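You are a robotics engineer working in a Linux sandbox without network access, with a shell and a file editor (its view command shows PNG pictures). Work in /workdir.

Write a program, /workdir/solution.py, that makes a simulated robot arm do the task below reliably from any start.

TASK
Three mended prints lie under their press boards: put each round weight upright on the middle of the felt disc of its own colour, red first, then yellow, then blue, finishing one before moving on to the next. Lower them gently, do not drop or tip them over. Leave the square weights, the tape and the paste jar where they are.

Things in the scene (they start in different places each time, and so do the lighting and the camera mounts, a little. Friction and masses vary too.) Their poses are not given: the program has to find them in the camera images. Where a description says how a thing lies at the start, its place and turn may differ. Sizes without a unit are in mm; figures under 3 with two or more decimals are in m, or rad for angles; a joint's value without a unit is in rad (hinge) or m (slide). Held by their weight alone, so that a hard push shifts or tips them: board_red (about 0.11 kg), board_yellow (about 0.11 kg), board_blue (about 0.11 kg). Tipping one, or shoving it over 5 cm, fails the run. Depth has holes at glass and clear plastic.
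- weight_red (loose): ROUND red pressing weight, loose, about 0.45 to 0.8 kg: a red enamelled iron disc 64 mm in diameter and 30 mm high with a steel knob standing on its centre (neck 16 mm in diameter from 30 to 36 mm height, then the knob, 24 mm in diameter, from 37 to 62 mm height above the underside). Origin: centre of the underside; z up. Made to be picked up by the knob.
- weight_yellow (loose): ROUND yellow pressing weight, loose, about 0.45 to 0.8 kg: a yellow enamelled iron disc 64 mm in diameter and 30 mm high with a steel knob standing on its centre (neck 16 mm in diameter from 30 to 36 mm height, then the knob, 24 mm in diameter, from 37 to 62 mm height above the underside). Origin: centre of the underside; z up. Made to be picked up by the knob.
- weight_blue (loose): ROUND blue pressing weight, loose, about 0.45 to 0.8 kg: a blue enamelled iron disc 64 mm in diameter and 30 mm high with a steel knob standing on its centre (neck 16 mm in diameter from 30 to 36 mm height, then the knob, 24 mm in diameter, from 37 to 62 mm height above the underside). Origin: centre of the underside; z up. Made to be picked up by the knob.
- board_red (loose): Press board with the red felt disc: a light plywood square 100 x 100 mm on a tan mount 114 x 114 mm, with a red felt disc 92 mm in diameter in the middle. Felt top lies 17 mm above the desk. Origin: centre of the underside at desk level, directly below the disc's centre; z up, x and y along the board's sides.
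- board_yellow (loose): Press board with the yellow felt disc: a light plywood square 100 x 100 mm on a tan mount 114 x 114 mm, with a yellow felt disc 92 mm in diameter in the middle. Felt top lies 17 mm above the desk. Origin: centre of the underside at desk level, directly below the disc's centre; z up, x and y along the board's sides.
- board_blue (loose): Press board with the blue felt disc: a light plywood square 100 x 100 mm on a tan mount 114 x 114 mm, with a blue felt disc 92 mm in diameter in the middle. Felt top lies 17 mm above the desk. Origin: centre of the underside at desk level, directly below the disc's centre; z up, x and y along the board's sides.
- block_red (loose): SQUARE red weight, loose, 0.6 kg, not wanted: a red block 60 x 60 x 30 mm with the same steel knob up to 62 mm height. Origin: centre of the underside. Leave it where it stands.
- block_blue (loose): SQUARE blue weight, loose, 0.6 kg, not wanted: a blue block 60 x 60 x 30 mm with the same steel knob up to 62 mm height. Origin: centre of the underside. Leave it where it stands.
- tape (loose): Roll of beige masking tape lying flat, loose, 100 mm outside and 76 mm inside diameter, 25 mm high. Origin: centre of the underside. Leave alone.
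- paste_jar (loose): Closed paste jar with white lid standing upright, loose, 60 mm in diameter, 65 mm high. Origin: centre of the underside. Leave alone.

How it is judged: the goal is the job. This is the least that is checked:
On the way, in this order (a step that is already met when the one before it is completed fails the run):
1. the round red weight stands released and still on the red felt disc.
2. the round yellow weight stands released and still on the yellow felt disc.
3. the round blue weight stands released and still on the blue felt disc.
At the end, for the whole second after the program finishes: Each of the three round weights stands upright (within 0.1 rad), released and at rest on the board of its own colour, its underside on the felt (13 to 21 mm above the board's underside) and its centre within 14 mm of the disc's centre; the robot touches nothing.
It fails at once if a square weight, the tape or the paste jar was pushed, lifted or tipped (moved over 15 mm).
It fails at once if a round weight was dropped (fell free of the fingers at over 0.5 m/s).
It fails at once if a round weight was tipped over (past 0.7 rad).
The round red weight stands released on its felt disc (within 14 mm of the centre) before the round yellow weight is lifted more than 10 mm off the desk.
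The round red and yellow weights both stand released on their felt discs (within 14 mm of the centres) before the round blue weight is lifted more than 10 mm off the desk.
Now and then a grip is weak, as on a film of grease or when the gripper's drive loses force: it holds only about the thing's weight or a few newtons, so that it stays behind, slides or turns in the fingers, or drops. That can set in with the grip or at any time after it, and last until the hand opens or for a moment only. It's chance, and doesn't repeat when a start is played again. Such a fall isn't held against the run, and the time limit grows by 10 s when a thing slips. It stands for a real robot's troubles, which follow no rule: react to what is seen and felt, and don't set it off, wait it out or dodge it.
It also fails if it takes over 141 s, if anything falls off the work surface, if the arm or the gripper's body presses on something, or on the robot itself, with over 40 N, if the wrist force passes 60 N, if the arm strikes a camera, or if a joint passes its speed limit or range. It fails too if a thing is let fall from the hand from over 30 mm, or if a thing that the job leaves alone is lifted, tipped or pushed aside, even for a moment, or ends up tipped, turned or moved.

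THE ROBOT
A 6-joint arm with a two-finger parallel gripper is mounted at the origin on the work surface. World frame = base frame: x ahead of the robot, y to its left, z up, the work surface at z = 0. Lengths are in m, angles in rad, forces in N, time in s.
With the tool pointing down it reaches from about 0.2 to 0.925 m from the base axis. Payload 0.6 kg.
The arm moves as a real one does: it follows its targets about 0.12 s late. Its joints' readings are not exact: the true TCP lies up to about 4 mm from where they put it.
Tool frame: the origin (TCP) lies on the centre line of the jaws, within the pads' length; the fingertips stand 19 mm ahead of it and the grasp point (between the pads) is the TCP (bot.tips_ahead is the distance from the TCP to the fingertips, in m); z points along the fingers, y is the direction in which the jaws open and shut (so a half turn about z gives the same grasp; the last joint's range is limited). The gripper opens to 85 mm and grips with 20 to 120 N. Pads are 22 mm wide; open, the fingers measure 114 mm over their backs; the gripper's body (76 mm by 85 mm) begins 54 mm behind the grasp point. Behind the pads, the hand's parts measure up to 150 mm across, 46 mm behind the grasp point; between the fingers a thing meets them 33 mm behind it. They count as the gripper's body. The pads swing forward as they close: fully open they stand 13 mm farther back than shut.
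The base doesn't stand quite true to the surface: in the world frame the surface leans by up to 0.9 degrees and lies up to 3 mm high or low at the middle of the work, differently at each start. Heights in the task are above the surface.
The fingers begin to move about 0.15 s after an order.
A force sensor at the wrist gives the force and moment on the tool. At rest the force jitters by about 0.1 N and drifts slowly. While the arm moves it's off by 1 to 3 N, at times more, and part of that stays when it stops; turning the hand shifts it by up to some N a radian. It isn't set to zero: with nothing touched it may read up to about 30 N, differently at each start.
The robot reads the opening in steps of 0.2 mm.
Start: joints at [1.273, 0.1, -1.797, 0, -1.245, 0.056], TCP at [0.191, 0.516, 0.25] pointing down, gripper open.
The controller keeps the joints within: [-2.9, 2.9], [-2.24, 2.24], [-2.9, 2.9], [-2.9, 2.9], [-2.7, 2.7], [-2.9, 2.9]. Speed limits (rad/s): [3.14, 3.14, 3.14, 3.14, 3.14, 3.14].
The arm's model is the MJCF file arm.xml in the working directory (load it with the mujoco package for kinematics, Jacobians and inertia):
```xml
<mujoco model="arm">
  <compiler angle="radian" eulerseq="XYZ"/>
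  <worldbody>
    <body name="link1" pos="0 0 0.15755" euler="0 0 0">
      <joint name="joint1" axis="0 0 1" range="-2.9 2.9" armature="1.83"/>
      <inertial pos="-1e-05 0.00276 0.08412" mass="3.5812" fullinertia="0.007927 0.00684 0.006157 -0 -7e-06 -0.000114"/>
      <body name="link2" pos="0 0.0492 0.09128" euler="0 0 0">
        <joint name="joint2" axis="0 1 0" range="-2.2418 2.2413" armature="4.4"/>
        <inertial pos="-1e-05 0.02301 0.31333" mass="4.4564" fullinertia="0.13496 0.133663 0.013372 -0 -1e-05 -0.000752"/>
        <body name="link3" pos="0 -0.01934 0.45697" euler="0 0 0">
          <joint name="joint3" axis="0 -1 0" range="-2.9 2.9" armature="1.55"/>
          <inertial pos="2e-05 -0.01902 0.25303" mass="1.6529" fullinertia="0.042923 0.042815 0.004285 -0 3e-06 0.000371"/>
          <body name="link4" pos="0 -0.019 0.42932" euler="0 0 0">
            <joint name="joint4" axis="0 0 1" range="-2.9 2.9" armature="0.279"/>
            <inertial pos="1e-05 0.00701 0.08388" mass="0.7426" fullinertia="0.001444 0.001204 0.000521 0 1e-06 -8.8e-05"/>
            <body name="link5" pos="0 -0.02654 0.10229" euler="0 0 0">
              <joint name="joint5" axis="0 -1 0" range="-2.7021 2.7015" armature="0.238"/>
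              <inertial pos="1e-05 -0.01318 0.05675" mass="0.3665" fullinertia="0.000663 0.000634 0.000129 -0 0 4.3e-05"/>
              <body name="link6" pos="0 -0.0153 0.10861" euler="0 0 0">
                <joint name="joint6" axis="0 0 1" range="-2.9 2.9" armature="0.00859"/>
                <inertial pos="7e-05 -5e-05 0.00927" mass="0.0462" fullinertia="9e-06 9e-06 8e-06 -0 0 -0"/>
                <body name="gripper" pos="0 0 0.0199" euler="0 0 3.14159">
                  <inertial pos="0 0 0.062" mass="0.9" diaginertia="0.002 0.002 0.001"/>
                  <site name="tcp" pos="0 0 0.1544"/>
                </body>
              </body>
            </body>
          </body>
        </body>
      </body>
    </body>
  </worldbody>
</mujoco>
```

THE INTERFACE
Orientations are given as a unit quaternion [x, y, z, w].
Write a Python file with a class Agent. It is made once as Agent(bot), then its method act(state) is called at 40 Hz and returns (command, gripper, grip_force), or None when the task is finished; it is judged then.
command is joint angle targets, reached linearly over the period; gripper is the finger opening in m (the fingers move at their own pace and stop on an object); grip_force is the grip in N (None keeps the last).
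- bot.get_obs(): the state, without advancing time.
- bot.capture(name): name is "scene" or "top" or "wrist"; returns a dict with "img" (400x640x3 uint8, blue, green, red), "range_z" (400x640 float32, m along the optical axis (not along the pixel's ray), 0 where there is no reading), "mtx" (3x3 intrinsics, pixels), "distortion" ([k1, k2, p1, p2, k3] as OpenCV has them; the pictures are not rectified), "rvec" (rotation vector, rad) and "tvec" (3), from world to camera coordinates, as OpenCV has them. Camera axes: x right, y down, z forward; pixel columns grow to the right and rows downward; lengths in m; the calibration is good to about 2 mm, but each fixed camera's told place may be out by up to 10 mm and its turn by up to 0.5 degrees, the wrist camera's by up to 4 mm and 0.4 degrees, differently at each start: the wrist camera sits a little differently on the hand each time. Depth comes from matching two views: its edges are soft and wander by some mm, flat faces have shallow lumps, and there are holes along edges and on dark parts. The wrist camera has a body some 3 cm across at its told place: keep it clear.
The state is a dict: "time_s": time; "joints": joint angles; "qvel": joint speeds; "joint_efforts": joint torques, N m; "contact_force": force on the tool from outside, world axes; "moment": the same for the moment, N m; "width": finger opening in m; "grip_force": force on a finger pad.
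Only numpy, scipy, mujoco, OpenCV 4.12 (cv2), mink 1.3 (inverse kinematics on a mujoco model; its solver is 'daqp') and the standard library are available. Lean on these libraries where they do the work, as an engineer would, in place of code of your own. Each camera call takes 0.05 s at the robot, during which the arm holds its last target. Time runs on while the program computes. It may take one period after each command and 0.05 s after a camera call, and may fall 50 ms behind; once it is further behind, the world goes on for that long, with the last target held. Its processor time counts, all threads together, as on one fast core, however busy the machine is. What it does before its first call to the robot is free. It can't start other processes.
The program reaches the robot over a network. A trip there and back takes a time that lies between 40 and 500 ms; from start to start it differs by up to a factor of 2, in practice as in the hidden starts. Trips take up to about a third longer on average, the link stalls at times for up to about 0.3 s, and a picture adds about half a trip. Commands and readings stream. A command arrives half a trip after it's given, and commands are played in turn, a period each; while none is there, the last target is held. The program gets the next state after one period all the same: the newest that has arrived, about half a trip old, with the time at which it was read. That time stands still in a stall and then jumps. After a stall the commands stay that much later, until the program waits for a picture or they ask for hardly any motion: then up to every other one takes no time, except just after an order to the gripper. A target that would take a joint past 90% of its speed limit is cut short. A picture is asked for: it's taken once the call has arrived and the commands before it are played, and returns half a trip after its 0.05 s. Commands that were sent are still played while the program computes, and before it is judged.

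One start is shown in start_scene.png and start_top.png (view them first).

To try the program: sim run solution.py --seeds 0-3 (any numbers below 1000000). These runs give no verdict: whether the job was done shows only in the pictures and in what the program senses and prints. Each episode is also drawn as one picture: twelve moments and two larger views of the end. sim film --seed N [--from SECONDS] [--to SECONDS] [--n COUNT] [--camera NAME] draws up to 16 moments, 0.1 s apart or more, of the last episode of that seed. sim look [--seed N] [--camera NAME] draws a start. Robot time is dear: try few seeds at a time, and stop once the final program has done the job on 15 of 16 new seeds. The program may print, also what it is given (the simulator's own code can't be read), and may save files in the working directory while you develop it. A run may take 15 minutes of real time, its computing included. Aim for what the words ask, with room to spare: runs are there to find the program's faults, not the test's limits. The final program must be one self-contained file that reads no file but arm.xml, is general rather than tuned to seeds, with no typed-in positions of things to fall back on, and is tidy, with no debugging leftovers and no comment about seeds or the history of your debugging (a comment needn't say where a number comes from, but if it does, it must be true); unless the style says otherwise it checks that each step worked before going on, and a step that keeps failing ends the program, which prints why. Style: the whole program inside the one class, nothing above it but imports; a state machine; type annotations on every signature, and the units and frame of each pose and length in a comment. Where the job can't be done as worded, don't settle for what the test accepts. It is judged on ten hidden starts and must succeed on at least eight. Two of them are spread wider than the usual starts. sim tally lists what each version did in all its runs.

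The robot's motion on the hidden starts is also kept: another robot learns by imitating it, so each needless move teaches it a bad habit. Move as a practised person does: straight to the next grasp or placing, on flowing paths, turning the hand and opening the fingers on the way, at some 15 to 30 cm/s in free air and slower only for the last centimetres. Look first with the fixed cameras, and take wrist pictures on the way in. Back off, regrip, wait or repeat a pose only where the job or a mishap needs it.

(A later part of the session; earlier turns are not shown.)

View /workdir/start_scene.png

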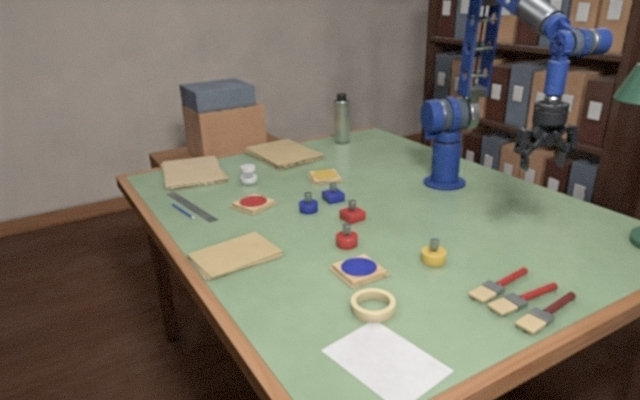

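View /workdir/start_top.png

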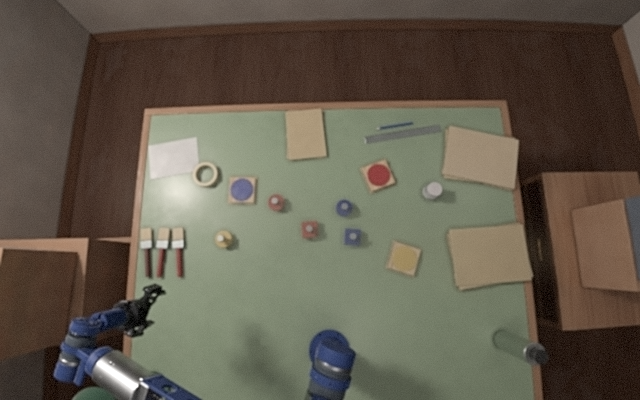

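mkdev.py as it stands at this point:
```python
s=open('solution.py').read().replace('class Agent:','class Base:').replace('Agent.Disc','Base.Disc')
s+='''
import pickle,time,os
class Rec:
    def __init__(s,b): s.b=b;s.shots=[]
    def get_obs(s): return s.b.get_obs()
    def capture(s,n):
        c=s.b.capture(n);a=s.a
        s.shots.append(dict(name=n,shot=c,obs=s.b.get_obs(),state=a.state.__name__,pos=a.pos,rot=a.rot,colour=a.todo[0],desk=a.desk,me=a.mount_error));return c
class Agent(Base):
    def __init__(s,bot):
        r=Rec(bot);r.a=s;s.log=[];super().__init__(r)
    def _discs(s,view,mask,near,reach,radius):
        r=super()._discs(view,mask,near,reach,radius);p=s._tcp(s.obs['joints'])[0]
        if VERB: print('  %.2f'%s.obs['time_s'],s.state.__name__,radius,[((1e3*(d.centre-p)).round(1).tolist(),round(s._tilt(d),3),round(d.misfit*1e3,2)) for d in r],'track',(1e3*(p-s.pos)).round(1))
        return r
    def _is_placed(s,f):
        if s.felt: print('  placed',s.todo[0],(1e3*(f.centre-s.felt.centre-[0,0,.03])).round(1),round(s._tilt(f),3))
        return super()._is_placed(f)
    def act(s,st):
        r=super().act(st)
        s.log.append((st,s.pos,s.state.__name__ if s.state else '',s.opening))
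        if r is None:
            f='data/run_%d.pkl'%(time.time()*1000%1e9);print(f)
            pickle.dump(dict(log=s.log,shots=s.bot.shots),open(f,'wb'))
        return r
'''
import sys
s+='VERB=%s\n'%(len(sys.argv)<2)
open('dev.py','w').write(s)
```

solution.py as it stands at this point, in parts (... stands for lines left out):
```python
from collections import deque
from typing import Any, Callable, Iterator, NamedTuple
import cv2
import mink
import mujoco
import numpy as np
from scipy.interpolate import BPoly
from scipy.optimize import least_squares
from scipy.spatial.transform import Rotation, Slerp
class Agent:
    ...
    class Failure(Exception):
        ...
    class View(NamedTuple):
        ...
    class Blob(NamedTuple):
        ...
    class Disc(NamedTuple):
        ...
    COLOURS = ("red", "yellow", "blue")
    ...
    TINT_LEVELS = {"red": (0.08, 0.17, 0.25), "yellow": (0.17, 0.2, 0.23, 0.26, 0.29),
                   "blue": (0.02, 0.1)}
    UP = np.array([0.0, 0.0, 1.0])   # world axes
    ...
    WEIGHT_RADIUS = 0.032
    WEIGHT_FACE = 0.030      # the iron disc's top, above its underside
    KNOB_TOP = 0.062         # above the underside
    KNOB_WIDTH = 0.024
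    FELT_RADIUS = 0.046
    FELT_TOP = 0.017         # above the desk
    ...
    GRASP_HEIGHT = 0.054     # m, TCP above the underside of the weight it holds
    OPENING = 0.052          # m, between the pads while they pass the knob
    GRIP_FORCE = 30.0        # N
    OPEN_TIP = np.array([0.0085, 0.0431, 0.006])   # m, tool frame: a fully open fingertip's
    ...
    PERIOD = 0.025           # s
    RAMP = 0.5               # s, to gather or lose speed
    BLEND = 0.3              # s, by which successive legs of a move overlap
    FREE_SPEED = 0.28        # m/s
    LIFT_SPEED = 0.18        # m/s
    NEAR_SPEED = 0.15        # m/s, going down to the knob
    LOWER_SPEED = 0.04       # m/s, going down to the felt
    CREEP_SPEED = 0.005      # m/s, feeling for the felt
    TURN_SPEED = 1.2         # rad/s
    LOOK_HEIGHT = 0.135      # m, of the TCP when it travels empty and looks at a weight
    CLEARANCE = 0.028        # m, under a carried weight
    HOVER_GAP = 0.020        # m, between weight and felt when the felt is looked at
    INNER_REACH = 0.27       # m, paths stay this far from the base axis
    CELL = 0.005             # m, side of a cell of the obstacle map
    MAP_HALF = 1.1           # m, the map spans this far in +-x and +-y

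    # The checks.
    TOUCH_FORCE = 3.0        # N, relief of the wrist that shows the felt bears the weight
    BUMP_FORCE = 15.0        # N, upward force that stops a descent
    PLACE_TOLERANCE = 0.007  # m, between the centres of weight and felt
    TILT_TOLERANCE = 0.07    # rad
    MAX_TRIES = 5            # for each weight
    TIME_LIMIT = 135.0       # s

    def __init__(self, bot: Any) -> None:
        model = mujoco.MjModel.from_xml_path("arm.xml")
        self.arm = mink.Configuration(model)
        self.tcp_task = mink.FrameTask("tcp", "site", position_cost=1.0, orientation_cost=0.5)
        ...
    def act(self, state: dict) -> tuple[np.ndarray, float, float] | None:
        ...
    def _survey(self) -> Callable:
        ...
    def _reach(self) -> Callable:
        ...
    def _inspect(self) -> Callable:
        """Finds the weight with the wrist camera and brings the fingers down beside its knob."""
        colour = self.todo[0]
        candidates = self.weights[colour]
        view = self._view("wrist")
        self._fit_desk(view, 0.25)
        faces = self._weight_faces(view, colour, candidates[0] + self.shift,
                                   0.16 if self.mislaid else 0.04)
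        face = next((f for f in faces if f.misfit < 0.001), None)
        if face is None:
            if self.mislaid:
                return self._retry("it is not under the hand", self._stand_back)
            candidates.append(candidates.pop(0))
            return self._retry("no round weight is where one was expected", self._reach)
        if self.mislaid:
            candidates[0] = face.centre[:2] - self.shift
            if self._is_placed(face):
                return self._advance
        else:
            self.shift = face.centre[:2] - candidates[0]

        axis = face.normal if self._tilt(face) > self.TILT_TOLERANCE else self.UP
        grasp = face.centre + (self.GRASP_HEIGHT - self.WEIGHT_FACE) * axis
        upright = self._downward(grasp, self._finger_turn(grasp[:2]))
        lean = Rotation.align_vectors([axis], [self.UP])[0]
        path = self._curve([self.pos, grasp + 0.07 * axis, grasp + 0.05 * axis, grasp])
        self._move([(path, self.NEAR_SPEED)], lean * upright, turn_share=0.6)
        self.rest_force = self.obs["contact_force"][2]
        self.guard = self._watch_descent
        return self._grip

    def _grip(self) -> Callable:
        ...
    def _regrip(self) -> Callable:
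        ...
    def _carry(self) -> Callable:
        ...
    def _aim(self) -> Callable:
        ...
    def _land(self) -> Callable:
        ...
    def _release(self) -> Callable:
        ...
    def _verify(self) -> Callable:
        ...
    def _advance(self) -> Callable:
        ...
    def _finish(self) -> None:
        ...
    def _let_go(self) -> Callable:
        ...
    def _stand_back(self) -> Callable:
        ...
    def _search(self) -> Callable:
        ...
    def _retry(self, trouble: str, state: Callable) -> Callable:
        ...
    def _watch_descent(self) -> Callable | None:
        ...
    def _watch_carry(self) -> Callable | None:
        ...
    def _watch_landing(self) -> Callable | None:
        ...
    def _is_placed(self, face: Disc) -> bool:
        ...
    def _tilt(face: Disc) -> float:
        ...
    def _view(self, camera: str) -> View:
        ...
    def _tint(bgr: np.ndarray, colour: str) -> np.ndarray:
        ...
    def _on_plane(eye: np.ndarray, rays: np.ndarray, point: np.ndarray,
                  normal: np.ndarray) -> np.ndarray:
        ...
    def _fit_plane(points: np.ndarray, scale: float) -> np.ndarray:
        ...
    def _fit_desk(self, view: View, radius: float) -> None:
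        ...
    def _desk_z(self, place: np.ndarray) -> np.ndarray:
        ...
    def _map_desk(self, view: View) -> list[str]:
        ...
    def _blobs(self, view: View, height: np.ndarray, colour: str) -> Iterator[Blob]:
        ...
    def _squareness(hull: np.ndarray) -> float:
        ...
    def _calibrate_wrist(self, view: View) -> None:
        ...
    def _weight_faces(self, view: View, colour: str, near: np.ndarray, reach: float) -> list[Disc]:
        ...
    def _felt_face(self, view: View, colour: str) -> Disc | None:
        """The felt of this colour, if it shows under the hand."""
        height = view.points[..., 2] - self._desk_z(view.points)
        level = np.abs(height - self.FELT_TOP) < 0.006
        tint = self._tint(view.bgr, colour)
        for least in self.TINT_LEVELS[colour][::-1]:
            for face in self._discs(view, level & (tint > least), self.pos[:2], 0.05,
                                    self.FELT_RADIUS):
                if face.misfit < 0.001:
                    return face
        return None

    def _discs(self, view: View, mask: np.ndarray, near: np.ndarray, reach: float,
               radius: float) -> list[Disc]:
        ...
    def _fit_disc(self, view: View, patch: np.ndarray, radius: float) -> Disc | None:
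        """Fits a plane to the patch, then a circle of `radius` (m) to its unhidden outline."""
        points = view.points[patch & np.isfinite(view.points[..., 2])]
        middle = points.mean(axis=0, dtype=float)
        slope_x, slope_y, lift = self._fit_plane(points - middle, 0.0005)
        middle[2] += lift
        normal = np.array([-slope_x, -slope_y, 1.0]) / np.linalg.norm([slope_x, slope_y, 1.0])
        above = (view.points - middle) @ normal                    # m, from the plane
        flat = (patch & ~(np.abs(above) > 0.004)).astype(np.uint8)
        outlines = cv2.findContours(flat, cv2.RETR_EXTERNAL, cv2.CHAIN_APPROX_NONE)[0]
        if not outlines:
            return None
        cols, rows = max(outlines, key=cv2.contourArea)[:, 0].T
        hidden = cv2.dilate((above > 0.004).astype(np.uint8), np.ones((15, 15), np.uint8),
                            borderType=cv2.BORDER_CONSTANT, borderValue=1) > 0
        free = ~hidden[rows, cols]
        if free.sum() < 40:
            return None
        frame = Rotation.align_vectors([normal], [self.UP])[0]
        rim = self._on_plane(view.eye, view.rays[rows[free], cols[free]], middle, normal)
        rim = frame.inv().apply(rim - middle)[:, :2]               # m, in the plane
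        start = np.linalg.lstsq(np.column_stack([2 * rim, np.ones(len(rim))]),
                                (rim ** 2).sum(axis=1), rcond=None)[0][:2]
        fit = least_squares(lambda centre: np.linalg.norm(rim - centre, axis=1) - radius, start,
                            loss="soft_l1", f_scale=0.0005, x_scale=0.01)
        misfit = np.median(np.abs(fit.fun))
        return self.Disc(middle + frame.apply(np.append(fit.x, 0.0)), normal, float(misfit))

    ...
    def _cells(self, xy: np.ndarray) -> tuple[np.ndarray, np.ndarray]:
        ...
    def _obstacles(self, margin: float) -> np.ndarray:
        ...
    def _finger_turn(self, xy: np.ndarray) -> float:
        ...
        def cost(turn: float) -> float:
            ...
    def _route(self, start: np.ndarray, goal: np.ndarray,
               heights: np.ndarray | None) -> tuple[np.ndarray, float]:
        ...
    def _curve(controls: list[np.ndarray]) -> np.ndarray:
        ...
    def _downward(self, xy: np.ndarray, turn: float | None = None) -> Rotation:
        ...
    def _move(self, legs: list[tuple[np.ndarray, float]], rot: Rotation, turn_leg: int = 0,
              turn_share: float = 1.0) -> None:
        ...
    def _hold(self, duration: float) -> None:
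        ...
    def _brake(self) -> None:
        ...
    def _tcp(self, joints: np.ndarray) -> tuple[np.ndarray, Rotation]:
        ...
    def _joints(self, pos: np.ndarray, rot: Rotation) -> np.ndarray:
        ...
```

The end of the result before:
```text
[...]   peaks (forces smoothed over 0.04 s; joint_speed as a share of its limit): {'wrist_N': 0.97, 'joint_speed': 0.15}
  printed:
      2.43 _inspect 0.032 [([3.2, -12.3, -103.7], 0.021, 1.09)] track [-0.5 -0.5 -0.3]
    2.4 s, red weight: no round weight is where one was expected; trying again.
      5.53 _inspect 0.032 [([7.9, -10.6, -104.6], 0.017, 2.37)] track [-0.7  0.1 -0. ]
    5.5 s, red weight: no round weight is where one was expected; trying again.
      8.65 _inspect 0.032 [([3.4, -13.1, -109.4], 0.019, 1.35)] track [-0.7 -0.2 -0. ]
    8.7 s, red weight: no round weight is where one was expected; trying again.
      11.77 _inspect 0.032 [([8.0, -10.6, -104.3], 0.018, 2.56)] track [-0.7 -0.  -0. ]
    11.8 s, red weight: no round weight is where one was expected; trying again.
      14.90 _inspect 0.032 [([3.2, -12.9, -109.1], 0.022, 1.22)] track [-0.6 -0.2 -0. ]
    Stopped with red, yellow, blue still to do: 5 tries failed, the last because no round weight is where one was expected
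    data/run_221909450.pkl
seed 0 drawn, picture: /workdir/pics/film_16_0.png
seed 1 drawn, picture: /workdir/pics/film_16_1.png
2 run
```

```bash
cd /workdir; cat > w.py <<'E'
import pickle,glob,numpy as np,cv2,sys
from solution import Agent
class Bot:
    def __init__(s,d): s.d=d
    def get_obs(s): return s.d['obs']
    def capture(s,n): return s.d['shot']
def load(sh):
    a=Agent(Bot(sh));a.pos,a.rot,a.mount_error,a.desk=sh['pos'],sh['rot'],sh['me'],sh['desk'];v=a._view('wrist')
    if sh['state']!='_verify':a._fit_desk(v,.25)
    return a,v
def tile(sh):
    a,v=load(sh);c=sh['colour'];im=v.bgr.clip(0,255).astype(np.uint8)
    W=a._weight_faces(v,c,a.pos[:2],.1);F=a._felt_face(v,c)
    h=v.points[...,2]-a._desk_z(v.points);ref=W[0].centre[2]-a._desk_z(W[0].centre) if W else .03
    hm=cv2.applyColorMap(np.nan_to_num((h-ref+.01)/.02*255).clip(0,255).astype(np.uint8),cv2.COLORMAP_JET);hm[np.isnan(h)]=0
    s=sh['shot'];R=cv2.Rodrigues(s['rvec'])[0];t=np.linspace(0,6.28,50)
    im=cv2.resize(im,None,fx=2,fy=2);hm=cv2.resize(hm,None,fx=2,fy=2,interpolation=0)
    for d,r in [(w,.032) for w in W]+([(F,.046)] if F else []):
        e=np.cross(d.normal,[1,0,0]);e/=np.linalg.norm(e);P=d.centre+r*(np.outer(np.cos(t),e)+np.outer(np.sin(t),np.cross(d.normal,e)))
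        u=(P-v.eye)@R.T@s['mtx'].T
        for p in 2*u[:,:2]/u[:,2:]+.5:
            cv2.circle(im,tuple(p.round().astype(int)),1,(0,255,0),-1);cv2.circle(hm,tuple(p.round().astype(int)),1,(255,255,255),-1)
    return np.vstack([im[230:680,440:890],hm[230:680,440:890]])
if __name__=='__main__':
    shots=[s for f in sorted(glob.glob('data/run*'))[-int(sys.argv[1]):] for s in pickle.load(open(f,'rb'))['shots'][2:]]
    T=[tile(shots[int(i)]) for i in sys.argv[2:]]
    while len(T)%4:T.append(T[0]*0)
    cv2.imwrite('w.png',np.vstack([np.hstack(T[i:i+4]) for i in range(0,len(T),4)]))
E
python w.py 2 0 1 5 6
```

View /workdir/w.png

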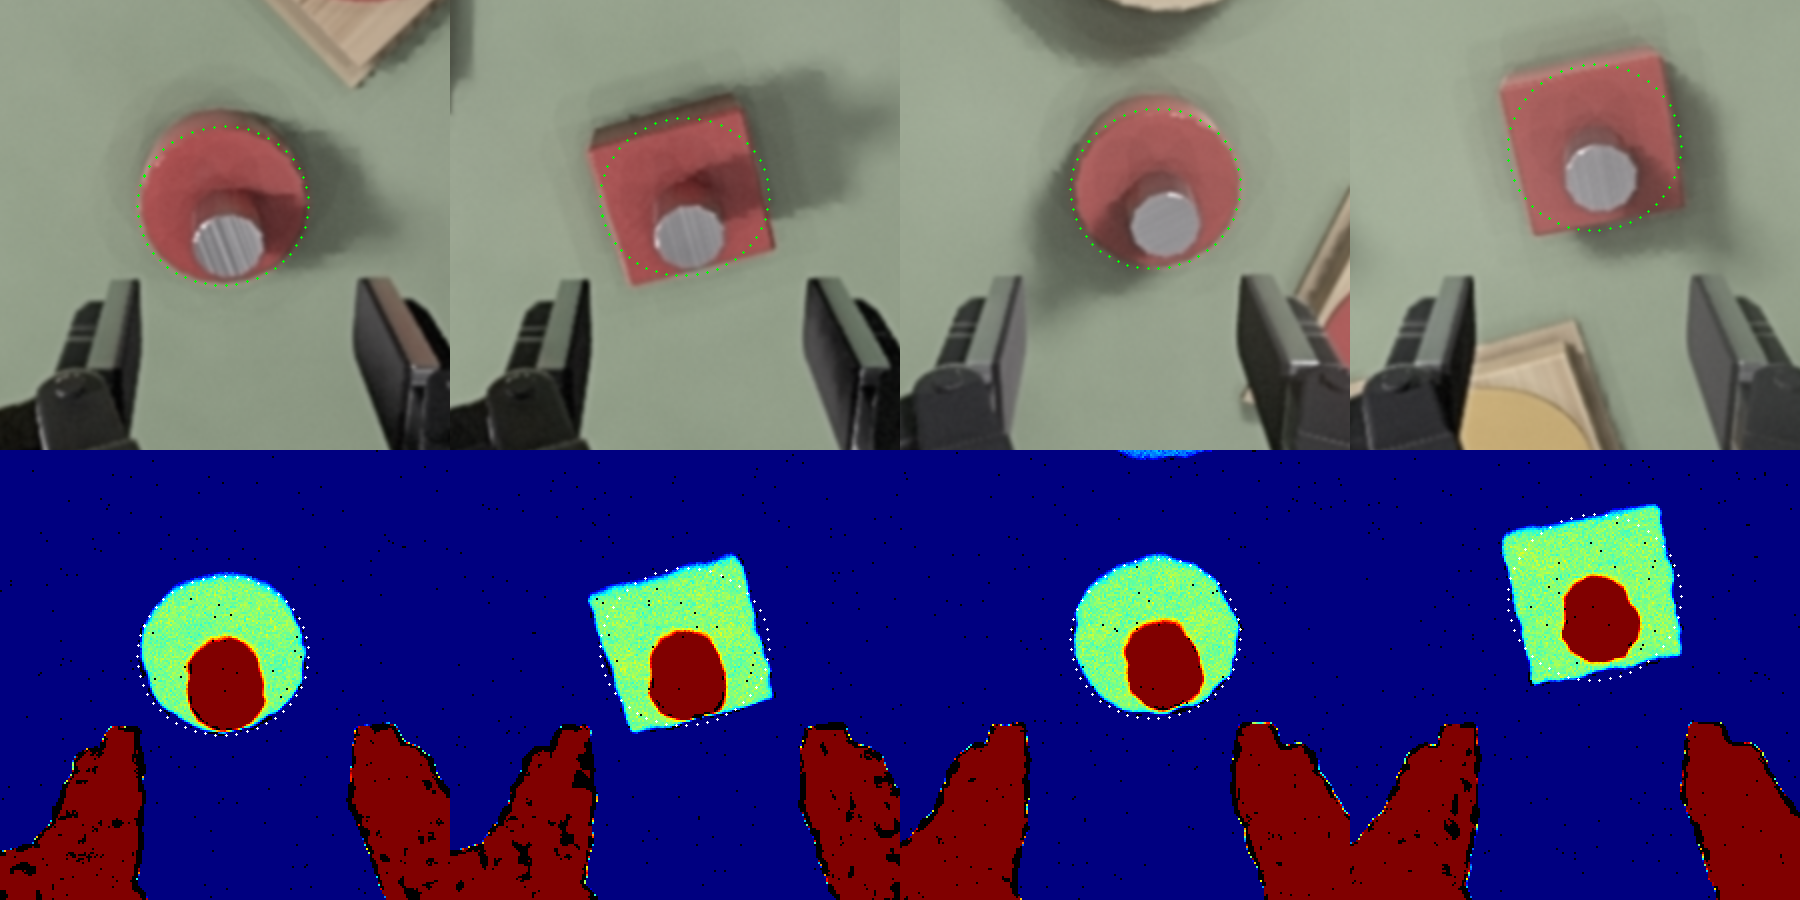

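```bash
cd /workdir; cat > ed.py <<'E'
s=open('solution.py').read()
s=s.replace('''        fit = least_squares(lambda centre: np.linalg.norm(rim - centre, axis=1) - radius, start,
                            loss="soft_l1", f_scale=0.0005, x_scale=0.01)
''','''        # Soft edges shrink the outline a little, so the radius has some play.
        fit = least_squares(lambda circle: np.linalg.norm(rim - circle[:2], axis=1) - circle[2],
                            np.append(start, radius - 0.0005), loss="soft_l1", f_scale=0.0005,
                            x_scale=0.01, bounds=([-np.inf, -np.inf, radius - 0.0015],
                                                  [np.inf, np.inf, radius]))
''').replace("np.append(fit.x, 0.0)","np.append(fit.x[:2], 0.0)")
s=s.replace("misfit < 0.001","misfit < self.ROUND_MISFIT").replace("    MAX_TRIES =","    ROUND_MISFIT = 0.0013    # m, the most by which a round outline departs from a circle\n    MAX_TRIES =")
open('solution.py','w').write(s)
E
python ed.py; python mkdev.py; sim run dev.py --seeds 0-1
```

```text
seed 0: ran (27.92 s, 0.07 s of it while the program computed)
  peaks (forces smoothed over 0.04 s; joint_speed as a share of its limit): {'wrist_N': 9.02, 'joint_speed': 0.19}
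  printed:
      2.67 _inspect 0.032 [([-9.1, 1.7, -99.3], 0.016, 0.42)] track [-0.7 -0.5  0.1]
      6.08 _aim 0.046 [([0.8, 1.7, -72.9], 0.016, 0.18)] track [-0.4 -0.2  0.2]
      6.08 _aim 0.032 [([0.6, 1.1, -23.1], 0.026, 0.37)] track [-0.4 -0.2  0.2]
      7.62 _verify 0.046 [([-0.8, 0.8, -52.9], 0.018, 0.15)] track [0.9 0.3 0.4]
      7.62 _verify 0.032 [([0.2, 0.8, -22.9], 0.019, 0.31)] track [0.9 0.3 0.4]
      placed red [ 1.  -0.1  0. ] 0.019
      9.87 _inspect 0.032 [([4.0, 1.5, -103.0], 0.018, 0.43)] track [-0.4  0.3 -0. ]
      14.54 _aim 0.046 [([-6.0, 0.1, -77.8], 0.015, 0.28)] track [ 0.1 -0.4 -0.1]
      14.54 _aim 0.032 [([0.2, 1.5, -23.4], 0.032, 0.37)] track [ 0.1 -0.4 -0.1]
      16.28 _verify 0.046 [([-1.3, 1.0, -53.5], 0.015, 0.23)] track [0.8 0.6 0.7]
      16.28 _verify 0.032 [([-0.1, 0.8, -23.7], 0.016, 0.26)] track [0.8 0.6 0.7]
      placed yellow [ 1.2 -0.2 -0.2] 0.016
      19.63 _inspect 0.032 [([3.9, -0.8, -101.7], 0.021, 0.39)] track [-0.7 -0.1 -0.2]
      23.63 _aim 0.046 [([-4.7, 0.8, -76.3], 0.018, 0.14)] track [-0.  -0.5 -0.2]
      23.63 _aim 0.032 [([1.4, 0.8, -22.4], 0.037, 0.36)] track [-0.  -0.5 -0.2]
      25.52 _verify 0.046 [([-0.6, 0.6, -52.6], 0.018, 0.13)] track [1.  0.2 0.6]
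      25.52 _verify 0.032 [([0.9, 1.0, -22.7], 0.019, 0.3)] track [1.  0.2 0.6]
      placed blue [ 1.5  0.4 -0.1] 0.019
    All three weights stand on their felts.
    data/run_221962293.pkl
seed 1: ran (25.35 s, 0.07 s of it while the program computed)
  peaks (forces smoothed over 0.04 s; joint_speed as a share of its limit): {'wrist_N': 8.29, 'joint_speed': 0.22}
  printed:
      2.43 _inspect 0.032 [([4.2, -11.4, -103.7], 0.021, 0.44)] track [-0.5 -0.5 -0.3]
      5.90 _aim 0.046 [([1.6, 0.7, -74.0], 0.021, 0.14)] track [-0.3  0.  -0.1]
      5.90 _aim 0.032 [([1.4, 0.5, -22.6], 0.04, 0.42)] track [-0.3  0.  -0.1]
      7.47 _verify 0.046 [([-0.3, -0.3, -52.6], 0.021, 0.14)] track [0.9 0.5 0.5]
      7.47 _verify 0.032 [([0.8, 0.6, -22.6], 0.023, 0.33)] track [0.9 0.5 0.5]
      placed red [ 1.1  0.9 -0.1] 0.023
      10.77 _inspect 0.032 [([3.5, 1.1, -106.5], 0.012, 0.49)] track [-0.7  0.4 -0.1]
      14.46 _aim 0.046 [([-2.5, -1.5, -73.8], 0.023, 1.65)] track [-0.3  0.2  0.1]
      14.46 _aim 0.046 [([0.4, -1.4, -74.0], 0.018, 0.18)] track [-0.3  0.2  0.1]
      14.46 _aim 0.032 [([1.3, -0.4, -28.6], 0.046, 0.34)] track [-0.3  0.2  0.1]
      15.90 _verify 0.046 [([-2.0, 0.5, -58.2], 0.015, 0.55)] track [ 0.8 -0.3  0.2]
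      15.90 _verify 0.032 [([0.8, -0.2, -28.3], 0.021, 0.3)] track [ 0.8 -0.3  0.2]
      placed yellow [ 2.7 -0.7 -0.1] 0.021
      17.88 _inspect 0.032 [([2.9, -0.6, -104.0], 0.022, 0.56)] track [-0.6 -0.1 -0.3]
      21.45 _aim 0.046 [([-2.8, 0.5, -75.1], 0.023, 0.14)] track [-0.  -0.2 -0.2]
      21.45 _aim 0.032 [([1.9, 0.4, -22.6], 0.041, 0.38)] track [-0.  -0.2 -0.2]
      23.09 _verify 0.046 [([-0.3, 0.4, -52.6], 0.021, 0.13)] track [ 1.1 -0.   0.5]
      23.09 _verify 0.032 [([1.0, 0.1, -22.7], 0.027, 0.29), ([-11.9, 18.2, 31.9], 0.3, 1.26)] track [ 1.1 -0.   0.5]
      placed blue [ 1.3 -0.3 -0.1] 0.027
    All three weights stand on their felts.
    data/run_221963553.pkl
seed 0 drawn, picture: /workdir/pics/film_18_0.png
seed 1 drawn, picture: /workdir/pics/film_18_1.png
2 run
```

```bash
cd /workdir; python w.py 2 1 2 4 5 13 14 16 17
cat > lg.py <<'E'
import pickle,glob,numpy as np,sys
from solution import Agent
f=sorted(glob.glob('data/run*'))[-int(sys.argv[1])];L=pickle.load(open(f,'rb'))['log']
class B:
    def get_obs(s):return L[0][0]
a=Agent(B());k=int(sys.argv[4]) if len(sys.argv)>4 else 3
for st,p,n,o in L[::k]:
    if float(sys.argv[2])<st['time_s']<float(sys.argv[3]):
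        print('%.2f %-9s'%(st['time_s'],n),(p*1e3).round(1),(1e3*(a._tcp(st['joints'])[0]-p)).round(1),'F',st['contact_force'].round(1),'w %.1f g %.1f'%(st['width']*1e3,st['grip_force']),o)
E
python lg.py 1 10.7 16.5
```

View /workdir/w.png

View /workdir/pics/film_18_1.png

```text
10.79 _grip     [ 336.  -276.2  139.6] [-0.7  0.4  0.1] F [-0.7 -4.3 -2. ] w 52.0 g 0.0 0.052
10.88 _grip     [ 336.3 -276.1  138.4] [-0.7  0.1  1.3] F [-0.4 -4.3 -2.1] w 52.0 g 0.0 0.052
10.97 _grip     [ 336.9 -275.7  135.1] [-1.1 -0.2  4.7] F [-0.6 -4.1 -2. ] w 52.0 g 0.0 0.052
11.04 _grip     [ 337.6 -275.3  128.7] [-1.6 -0.7 10.8] F [-0.9 -4.4 -1.9] w 52.0 g 0.0 0.052
11.11 _grip     [ 338.2 -275.   119.8] [-1.6 -1.1 19.1] F [-0.9 -4.1 -1.8] w 52.0 g 0.0 0.052
11.18 _grip     [ 338.5 -274.8  109.3] [-0.9 -1.4 27.2] F [-0.8 -4.2 -1.3] w 52.0 g 0.0 0.052
11.26 _grip     [ 338.7 -274.7   98.5] [-0.3 -1.3 32.7] F [-0.3 -4.  -1.2] w 52.0 g 0.0 0.052
11.32 _grip     [ 338.8 -274.7   87.8] [ 0.  -0.9 36.2] F [-0.9 -3.1 -1.7] w 52.0 g 0.0 0.052
11.41 _grip     [ 338.8 -274.6   77.3] [ 0.  -0.4 35.2] F [-0.1 -4.1 -3.5] w 52.0 g 0.0 0.052
11.48 _grip     [ 338.8 -274.6   68.3] [-0.3  0.1 34.3] F [-0.9 -4.  -2.6] w 52.0 g 0.0 0.052
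11.57 _grip     [ 338.8 -274.6   61.9] [-0.1  0.1 29.8] F [-0.9 -4.6 -2.3] w 52.0 g 0.0 0.052
11.62 _grip     [ 338.8 -274.6   58.5] [ 0.   0.  26.4] F [-1.9 -4.6 -2.4] w 52.0 g 0.0 0.052
11.70 _grip     [ 338.8 -274.6   57.3] [-0.2  0.2 16.4] F [-1.3 -4.3 -3.4] w 52.0 g 0.0 0.052
11.78 _grip     [ 338.8 -274.6   57.2] [-0.5  0.4  7.7] F [-0.2 -4.1 -2.9] w 52.0 g 0.0 0.052
11.87 _grip     [ 338.8 -274.6   57.2] [-0.5  0.4  2.3] F [-1.2 -4.3 -2.2] w 52.0 g 0.0 0.0
11.92 _grip     [ 338.8 -274.6   57.2] [-0.4  0.3  0.8] F [-0.8 -4.  -2.3] w 52.0 g 0.0 0.0
12.00 _grip     [ 338.8 -274.6   57.2] [-0.1  0.1  0.1] F [-0.3 -4.7 -2.4] w 52.0 g 0.0 0.0
12.08 _grip     [ 338.8 -274.6   57.2] [ 0.1 -0.   0.1] F [-0.4 -4.5 -2.2] w 50.5 g 0.0 0.0
12.16 _grip     [ 338.8 -274.6   57.2] [ 0.1 -0.   0.1] F [-0.5 -4.3 -2. ] w 39.9 g 0.0 0.0
12.24 _grip     [ 338.8 -274.6   57.2] [ 0.1 -0.   0.1] F [-0.6 -4.5 -1.9] w 27.5 g 0.0 0.0
12.32 _aim      [ 338.8 -274.6   57.2] [ 0.2 -0.2  0.2] F [-0.7 -4.   2. ] w 22.9 g 31.2 0.0
12.38 _aim      [ 338.8 -274.6   58. ] [ 0.3 -0.2 -0.6] F [-0.8 -4.   2.2] w 22.9 g 31.2 0.0
12.47 _aim      [ 338.8 -274.6   61. ] [ 0.3 -0.2 -3.6] F [-0.7 -3.9  2.2] w 22.9 g 31.2 0.0
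12.53 _aim      [ 338.8 -274.6   67.3] [ 0.3 -0.2 -9.9] F [-0.7 -4.   1.5] w 22.9 g 31.2 0.0
12.62 _aim      [ 338.8 -274.6   76.8] [  0.    0.  -19.3] F [ 0.1 -4.7 -6.8] w 22.9 g 30.2 0.0
12.69 _aim      [ 338.8 -274.6   87.8] [ -1.4   1.  -29. ] F [-1.4 -4.1 -8.4] w 22.9 g 29.9 0.0
12.75 _aim      [ 338.8 -274.6   97.4] [ -2.4   1.7 -35.5] F [-1.8 -4.8 -8.6] w 22.9 g 29.7 0.0
12.81 _aim      [ 339.4 -274.3  103.6] [ -3.1   1.4 -36. ] F [-1.1 -3.8 -9.2] w 22.9 g 29.7 0.0
12.91 _aim      [ 342.3 -272.5  106.6] [ -4.8  -1.2 -24.7] F [ 0.2 -4.3 -8.3] w 22.9 g 29.6 0.0
12.98 _aim      [ 349.4 -268.   107.3] [-11.1  -6.3 -14.6] F [-0.3 -5.5 -7.1] w 22.7 g 29.7 0.0
13.07 _aim      [ 361.3 -260.4  107.2] [-22.  -13.9  -5.6] F [-1.2 -4.5 -7.1] w 22.7 g 29.7 0.0
13.13 _aim      [ 376.9 -250.6  107. ] [-35.5 -22.7  -1.5] F [-1.4 -4.3 -6.5] w 22.7 g 29.7 0.0
13.20 _aim      [ 394.1 -239.7  106.8] [-48.3 -30.6   0.3] F [-2.2 -4.9 -6.8] w 22.7 g 29.7 0.0
13.28 _aim      [ 411.5 -228.7  106.6] [-56.6 -35.8   0.9] F [-1.1 -4.2 -8.1] w 22.7 g 29.7 0.0
13.36 _aim      [ 429.  -217.7  106.4] [-59.1 -37.3   0.9] F [-1.2 -4.5 -8.3] w 22.7 g 29.7 0.0
13.43 _aim      [ 446.5 -206.6  106.2] [-62.1 -39.2   0.8] F [-0.9 -5.4 -9.1] w 22.7 g 29.7 0.0
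13.52 _aim      [ 463.9 -195.6  106.1] [-58.3 -36.9   0.8] F [-0.8 -4.9 -8.7] w 22.7 g 29.7 0.0
13.58 _aim      [ 480.8 -185.   105.9] [-59.6 -37.6   0.8] F [-2.3 -4.8 -8.3] w 22.7 g 29.7 0.0
13.65 _aim      [ 495.4 -175.7  105.7] [-58.6 -36.9   0.7] F [ 0.4 -4.5 -9. ] w 22.7 g 29.7 0.0
13.72 _aim      [ 505.7 -169.2  105.4] [-51.5 -32.3   0.8] F [-0.5 -5.1 -9.1] w 22.7 g 29.7 0.0
13.81 _aim      [ 511.3 -165.7  104.1] [-38.  -23.7   1.8] F [ 0.6 -5.6 -8.7] w 22.7 g 29.7 0.0
13.89 _aim      [ 513.1 -164.5  101.3] [-22.7 -14.    4.3] F [ 0.5 -5.5 -8.4] w 22.7 g 29.7 0.0
13.95 _aim      [ 513.4 -164.4   97.7] [-13.3  -8.    7.7] F [-0.1 -3.1 -8.2] w 22.7 g 29.7 0.0
14.04 _aim      [ 513.4 -164.4   94.6] [-3.9 -2.   9.8] F [ 0.8 -4.4 -7.1] w 22.7 g 29.6 0.0
14.11 _aim      [ 513.4 -164.4   92.8] [-1.2 -0.2  9.5] F [ 0.2 -4.3 -7.6] w 22.7 g 29.6 0.0
14.18 _aim      [ 513.4 -164.4   92.4] [-0.4  0.2  7.2] F [-0.1 -4.1 -7.2] w 22.7 g 29.6 0.0
14.48 _land     [ 513.4 -164.4   92.4] [-0.2  0.2  0.1] F [-1.  -4.4 -8.5] w 22.7 g 29.7 0.0
14.55 _land     [ 513.4 -164.6   92.3] [-0.2  0.3  0.1] F [-0.9 -4.5 -8.3] w 22.7 g 29.7 0.0
14.63 _land     [ 513.4 -164.9   91.8] [-0.2  0.6  0.7] F [-0.7 -4.8 -8.4] w 22.7 g 29.7 0.0
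14.70 _land     [ 513.5 -165.2   90.4] [-0.2  0.9  2.1] F [-0.5 -4.4 -8.2] w 22.7 g 29.7 0.0
14.78 _land     [ 513.5 -165.5   88.2] [-0.3  1.   4.2] F [-0.7 -4.6 -8.1] w 22.7 g 29.7 0.0
14.86 _land     [ 513.5 -165.6   85.5] [-0.3  0.9  6.5] F [-0.7 -4.4 -7.9] w 22.7 g 29.7 0.0
14.93 _land     [ 513.5 -165.7   82.7] [-0.1  0.7  8.6] F [-1.  -4.6 -8. ] w 22.7 g 29.7 0.0
15.00 _land     [ 513.5 -165.7   80.1] [0.3 0.3 9.7] F [-0.4 -5.  -7.5] w 22.7 g 29.7 0.0
15.08 _land     [ 513.5 -165.7   78.2] [ 0.6 -0.   9.1] F [-0.4 -5.  -7.7] w 22.7 g 29.7 0.0
15.15 _land     [ 513.5 -165.7   77. ] [ 0.4 -0.1  7.7] F [-0.8 -5.2 -8.2] w 22.7 g 29.7 0.0
15.24 _land     [ 513.5 -165.7   76.5] [ 0.1 -0.   4.6] F [-0.5 -4.5 -8.7] w 22.7 g 29.7 0.0
15.32 _land     [ 513.5 -165.7   76.4] [-0.1  0.   2.4] F [-0.6 -4.2 -9. ] w 22.7 g 29.7 0.0
15.38 _verify   [ 513.5 -165.7   76.4] [-0.  -0.   1.4] F [-1.1 -4.   1.8] w 22.7 g 30.6 0.052
15.46 _verify   [ 513.5 -165.7   76.4] [ 0.3 -0.2  1.4] F [-2.6 -4.   1. ] w 22.7 g 30.6 0.052
15.53 _verify   [ 513.5 -165.7   76.4] [ 0.6 -0.3  1.4] F [-2.6 -3.9  1.7] w 22.7 g 30.7 0.052
15.62 _verify   [ 513.5 -165.7   76.4] [ 0.7 -0.3  1.4] F [-2.9 -3.9  3.2] w 22.7 g 30.8 0.052
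15.93 _inspect  [ 513.5 -165.7   76.5] [ 0.7 -0.3  0.1] F [-0.8 -4.3 -2.3] w 52.0 g 0.0 0.052
16.00 _inspect  [ 513.5 -165.7   77.3] [ 0.6 -0.3 -0.8] F [-0.8 -4.7 -2.2] w 52.0 g 0.0 0.052
16.07 _inspect  [ 513.5 -165.7   80.3] [ 0.5 -0.3 -3.8] F [-1.  -4.6 -2.2] w 52.0 g 0.0 0.052
16.13 _inspect  [ 513.5 -165.7   86.8] [  0.5  -0.3 -10.3] F [-1.  -4.5 -2.1] w 52.0 g 0.0 0.052
16.23 _inspect  [ 513.5 -165.7   96.6] [  0.   -0.1 -20. ] F [-1.1 -4.4 -2.4] w 52.0 g 0.0 0.052
16.30 _inspect  [ 513.5 -165.7  108.5] [ -1.    0.2 -30. ] F [-0.7 -3.9 -2.7] w 52.0 g 0.0 0.052
16.36 _inspect  [ 513.5 -165.7  119.9] [ -1.3   0.3 -37.4] F [-1.  -4.3 -2.9] w 52.0 g 0.0 0.052
16.46 _inspect  [ 513.6 -165.7  128.6] [ -1.    0.2 -33.8] F [-0.7 -4.3 -3.2] w 52.0 g 0.0 0.052
```

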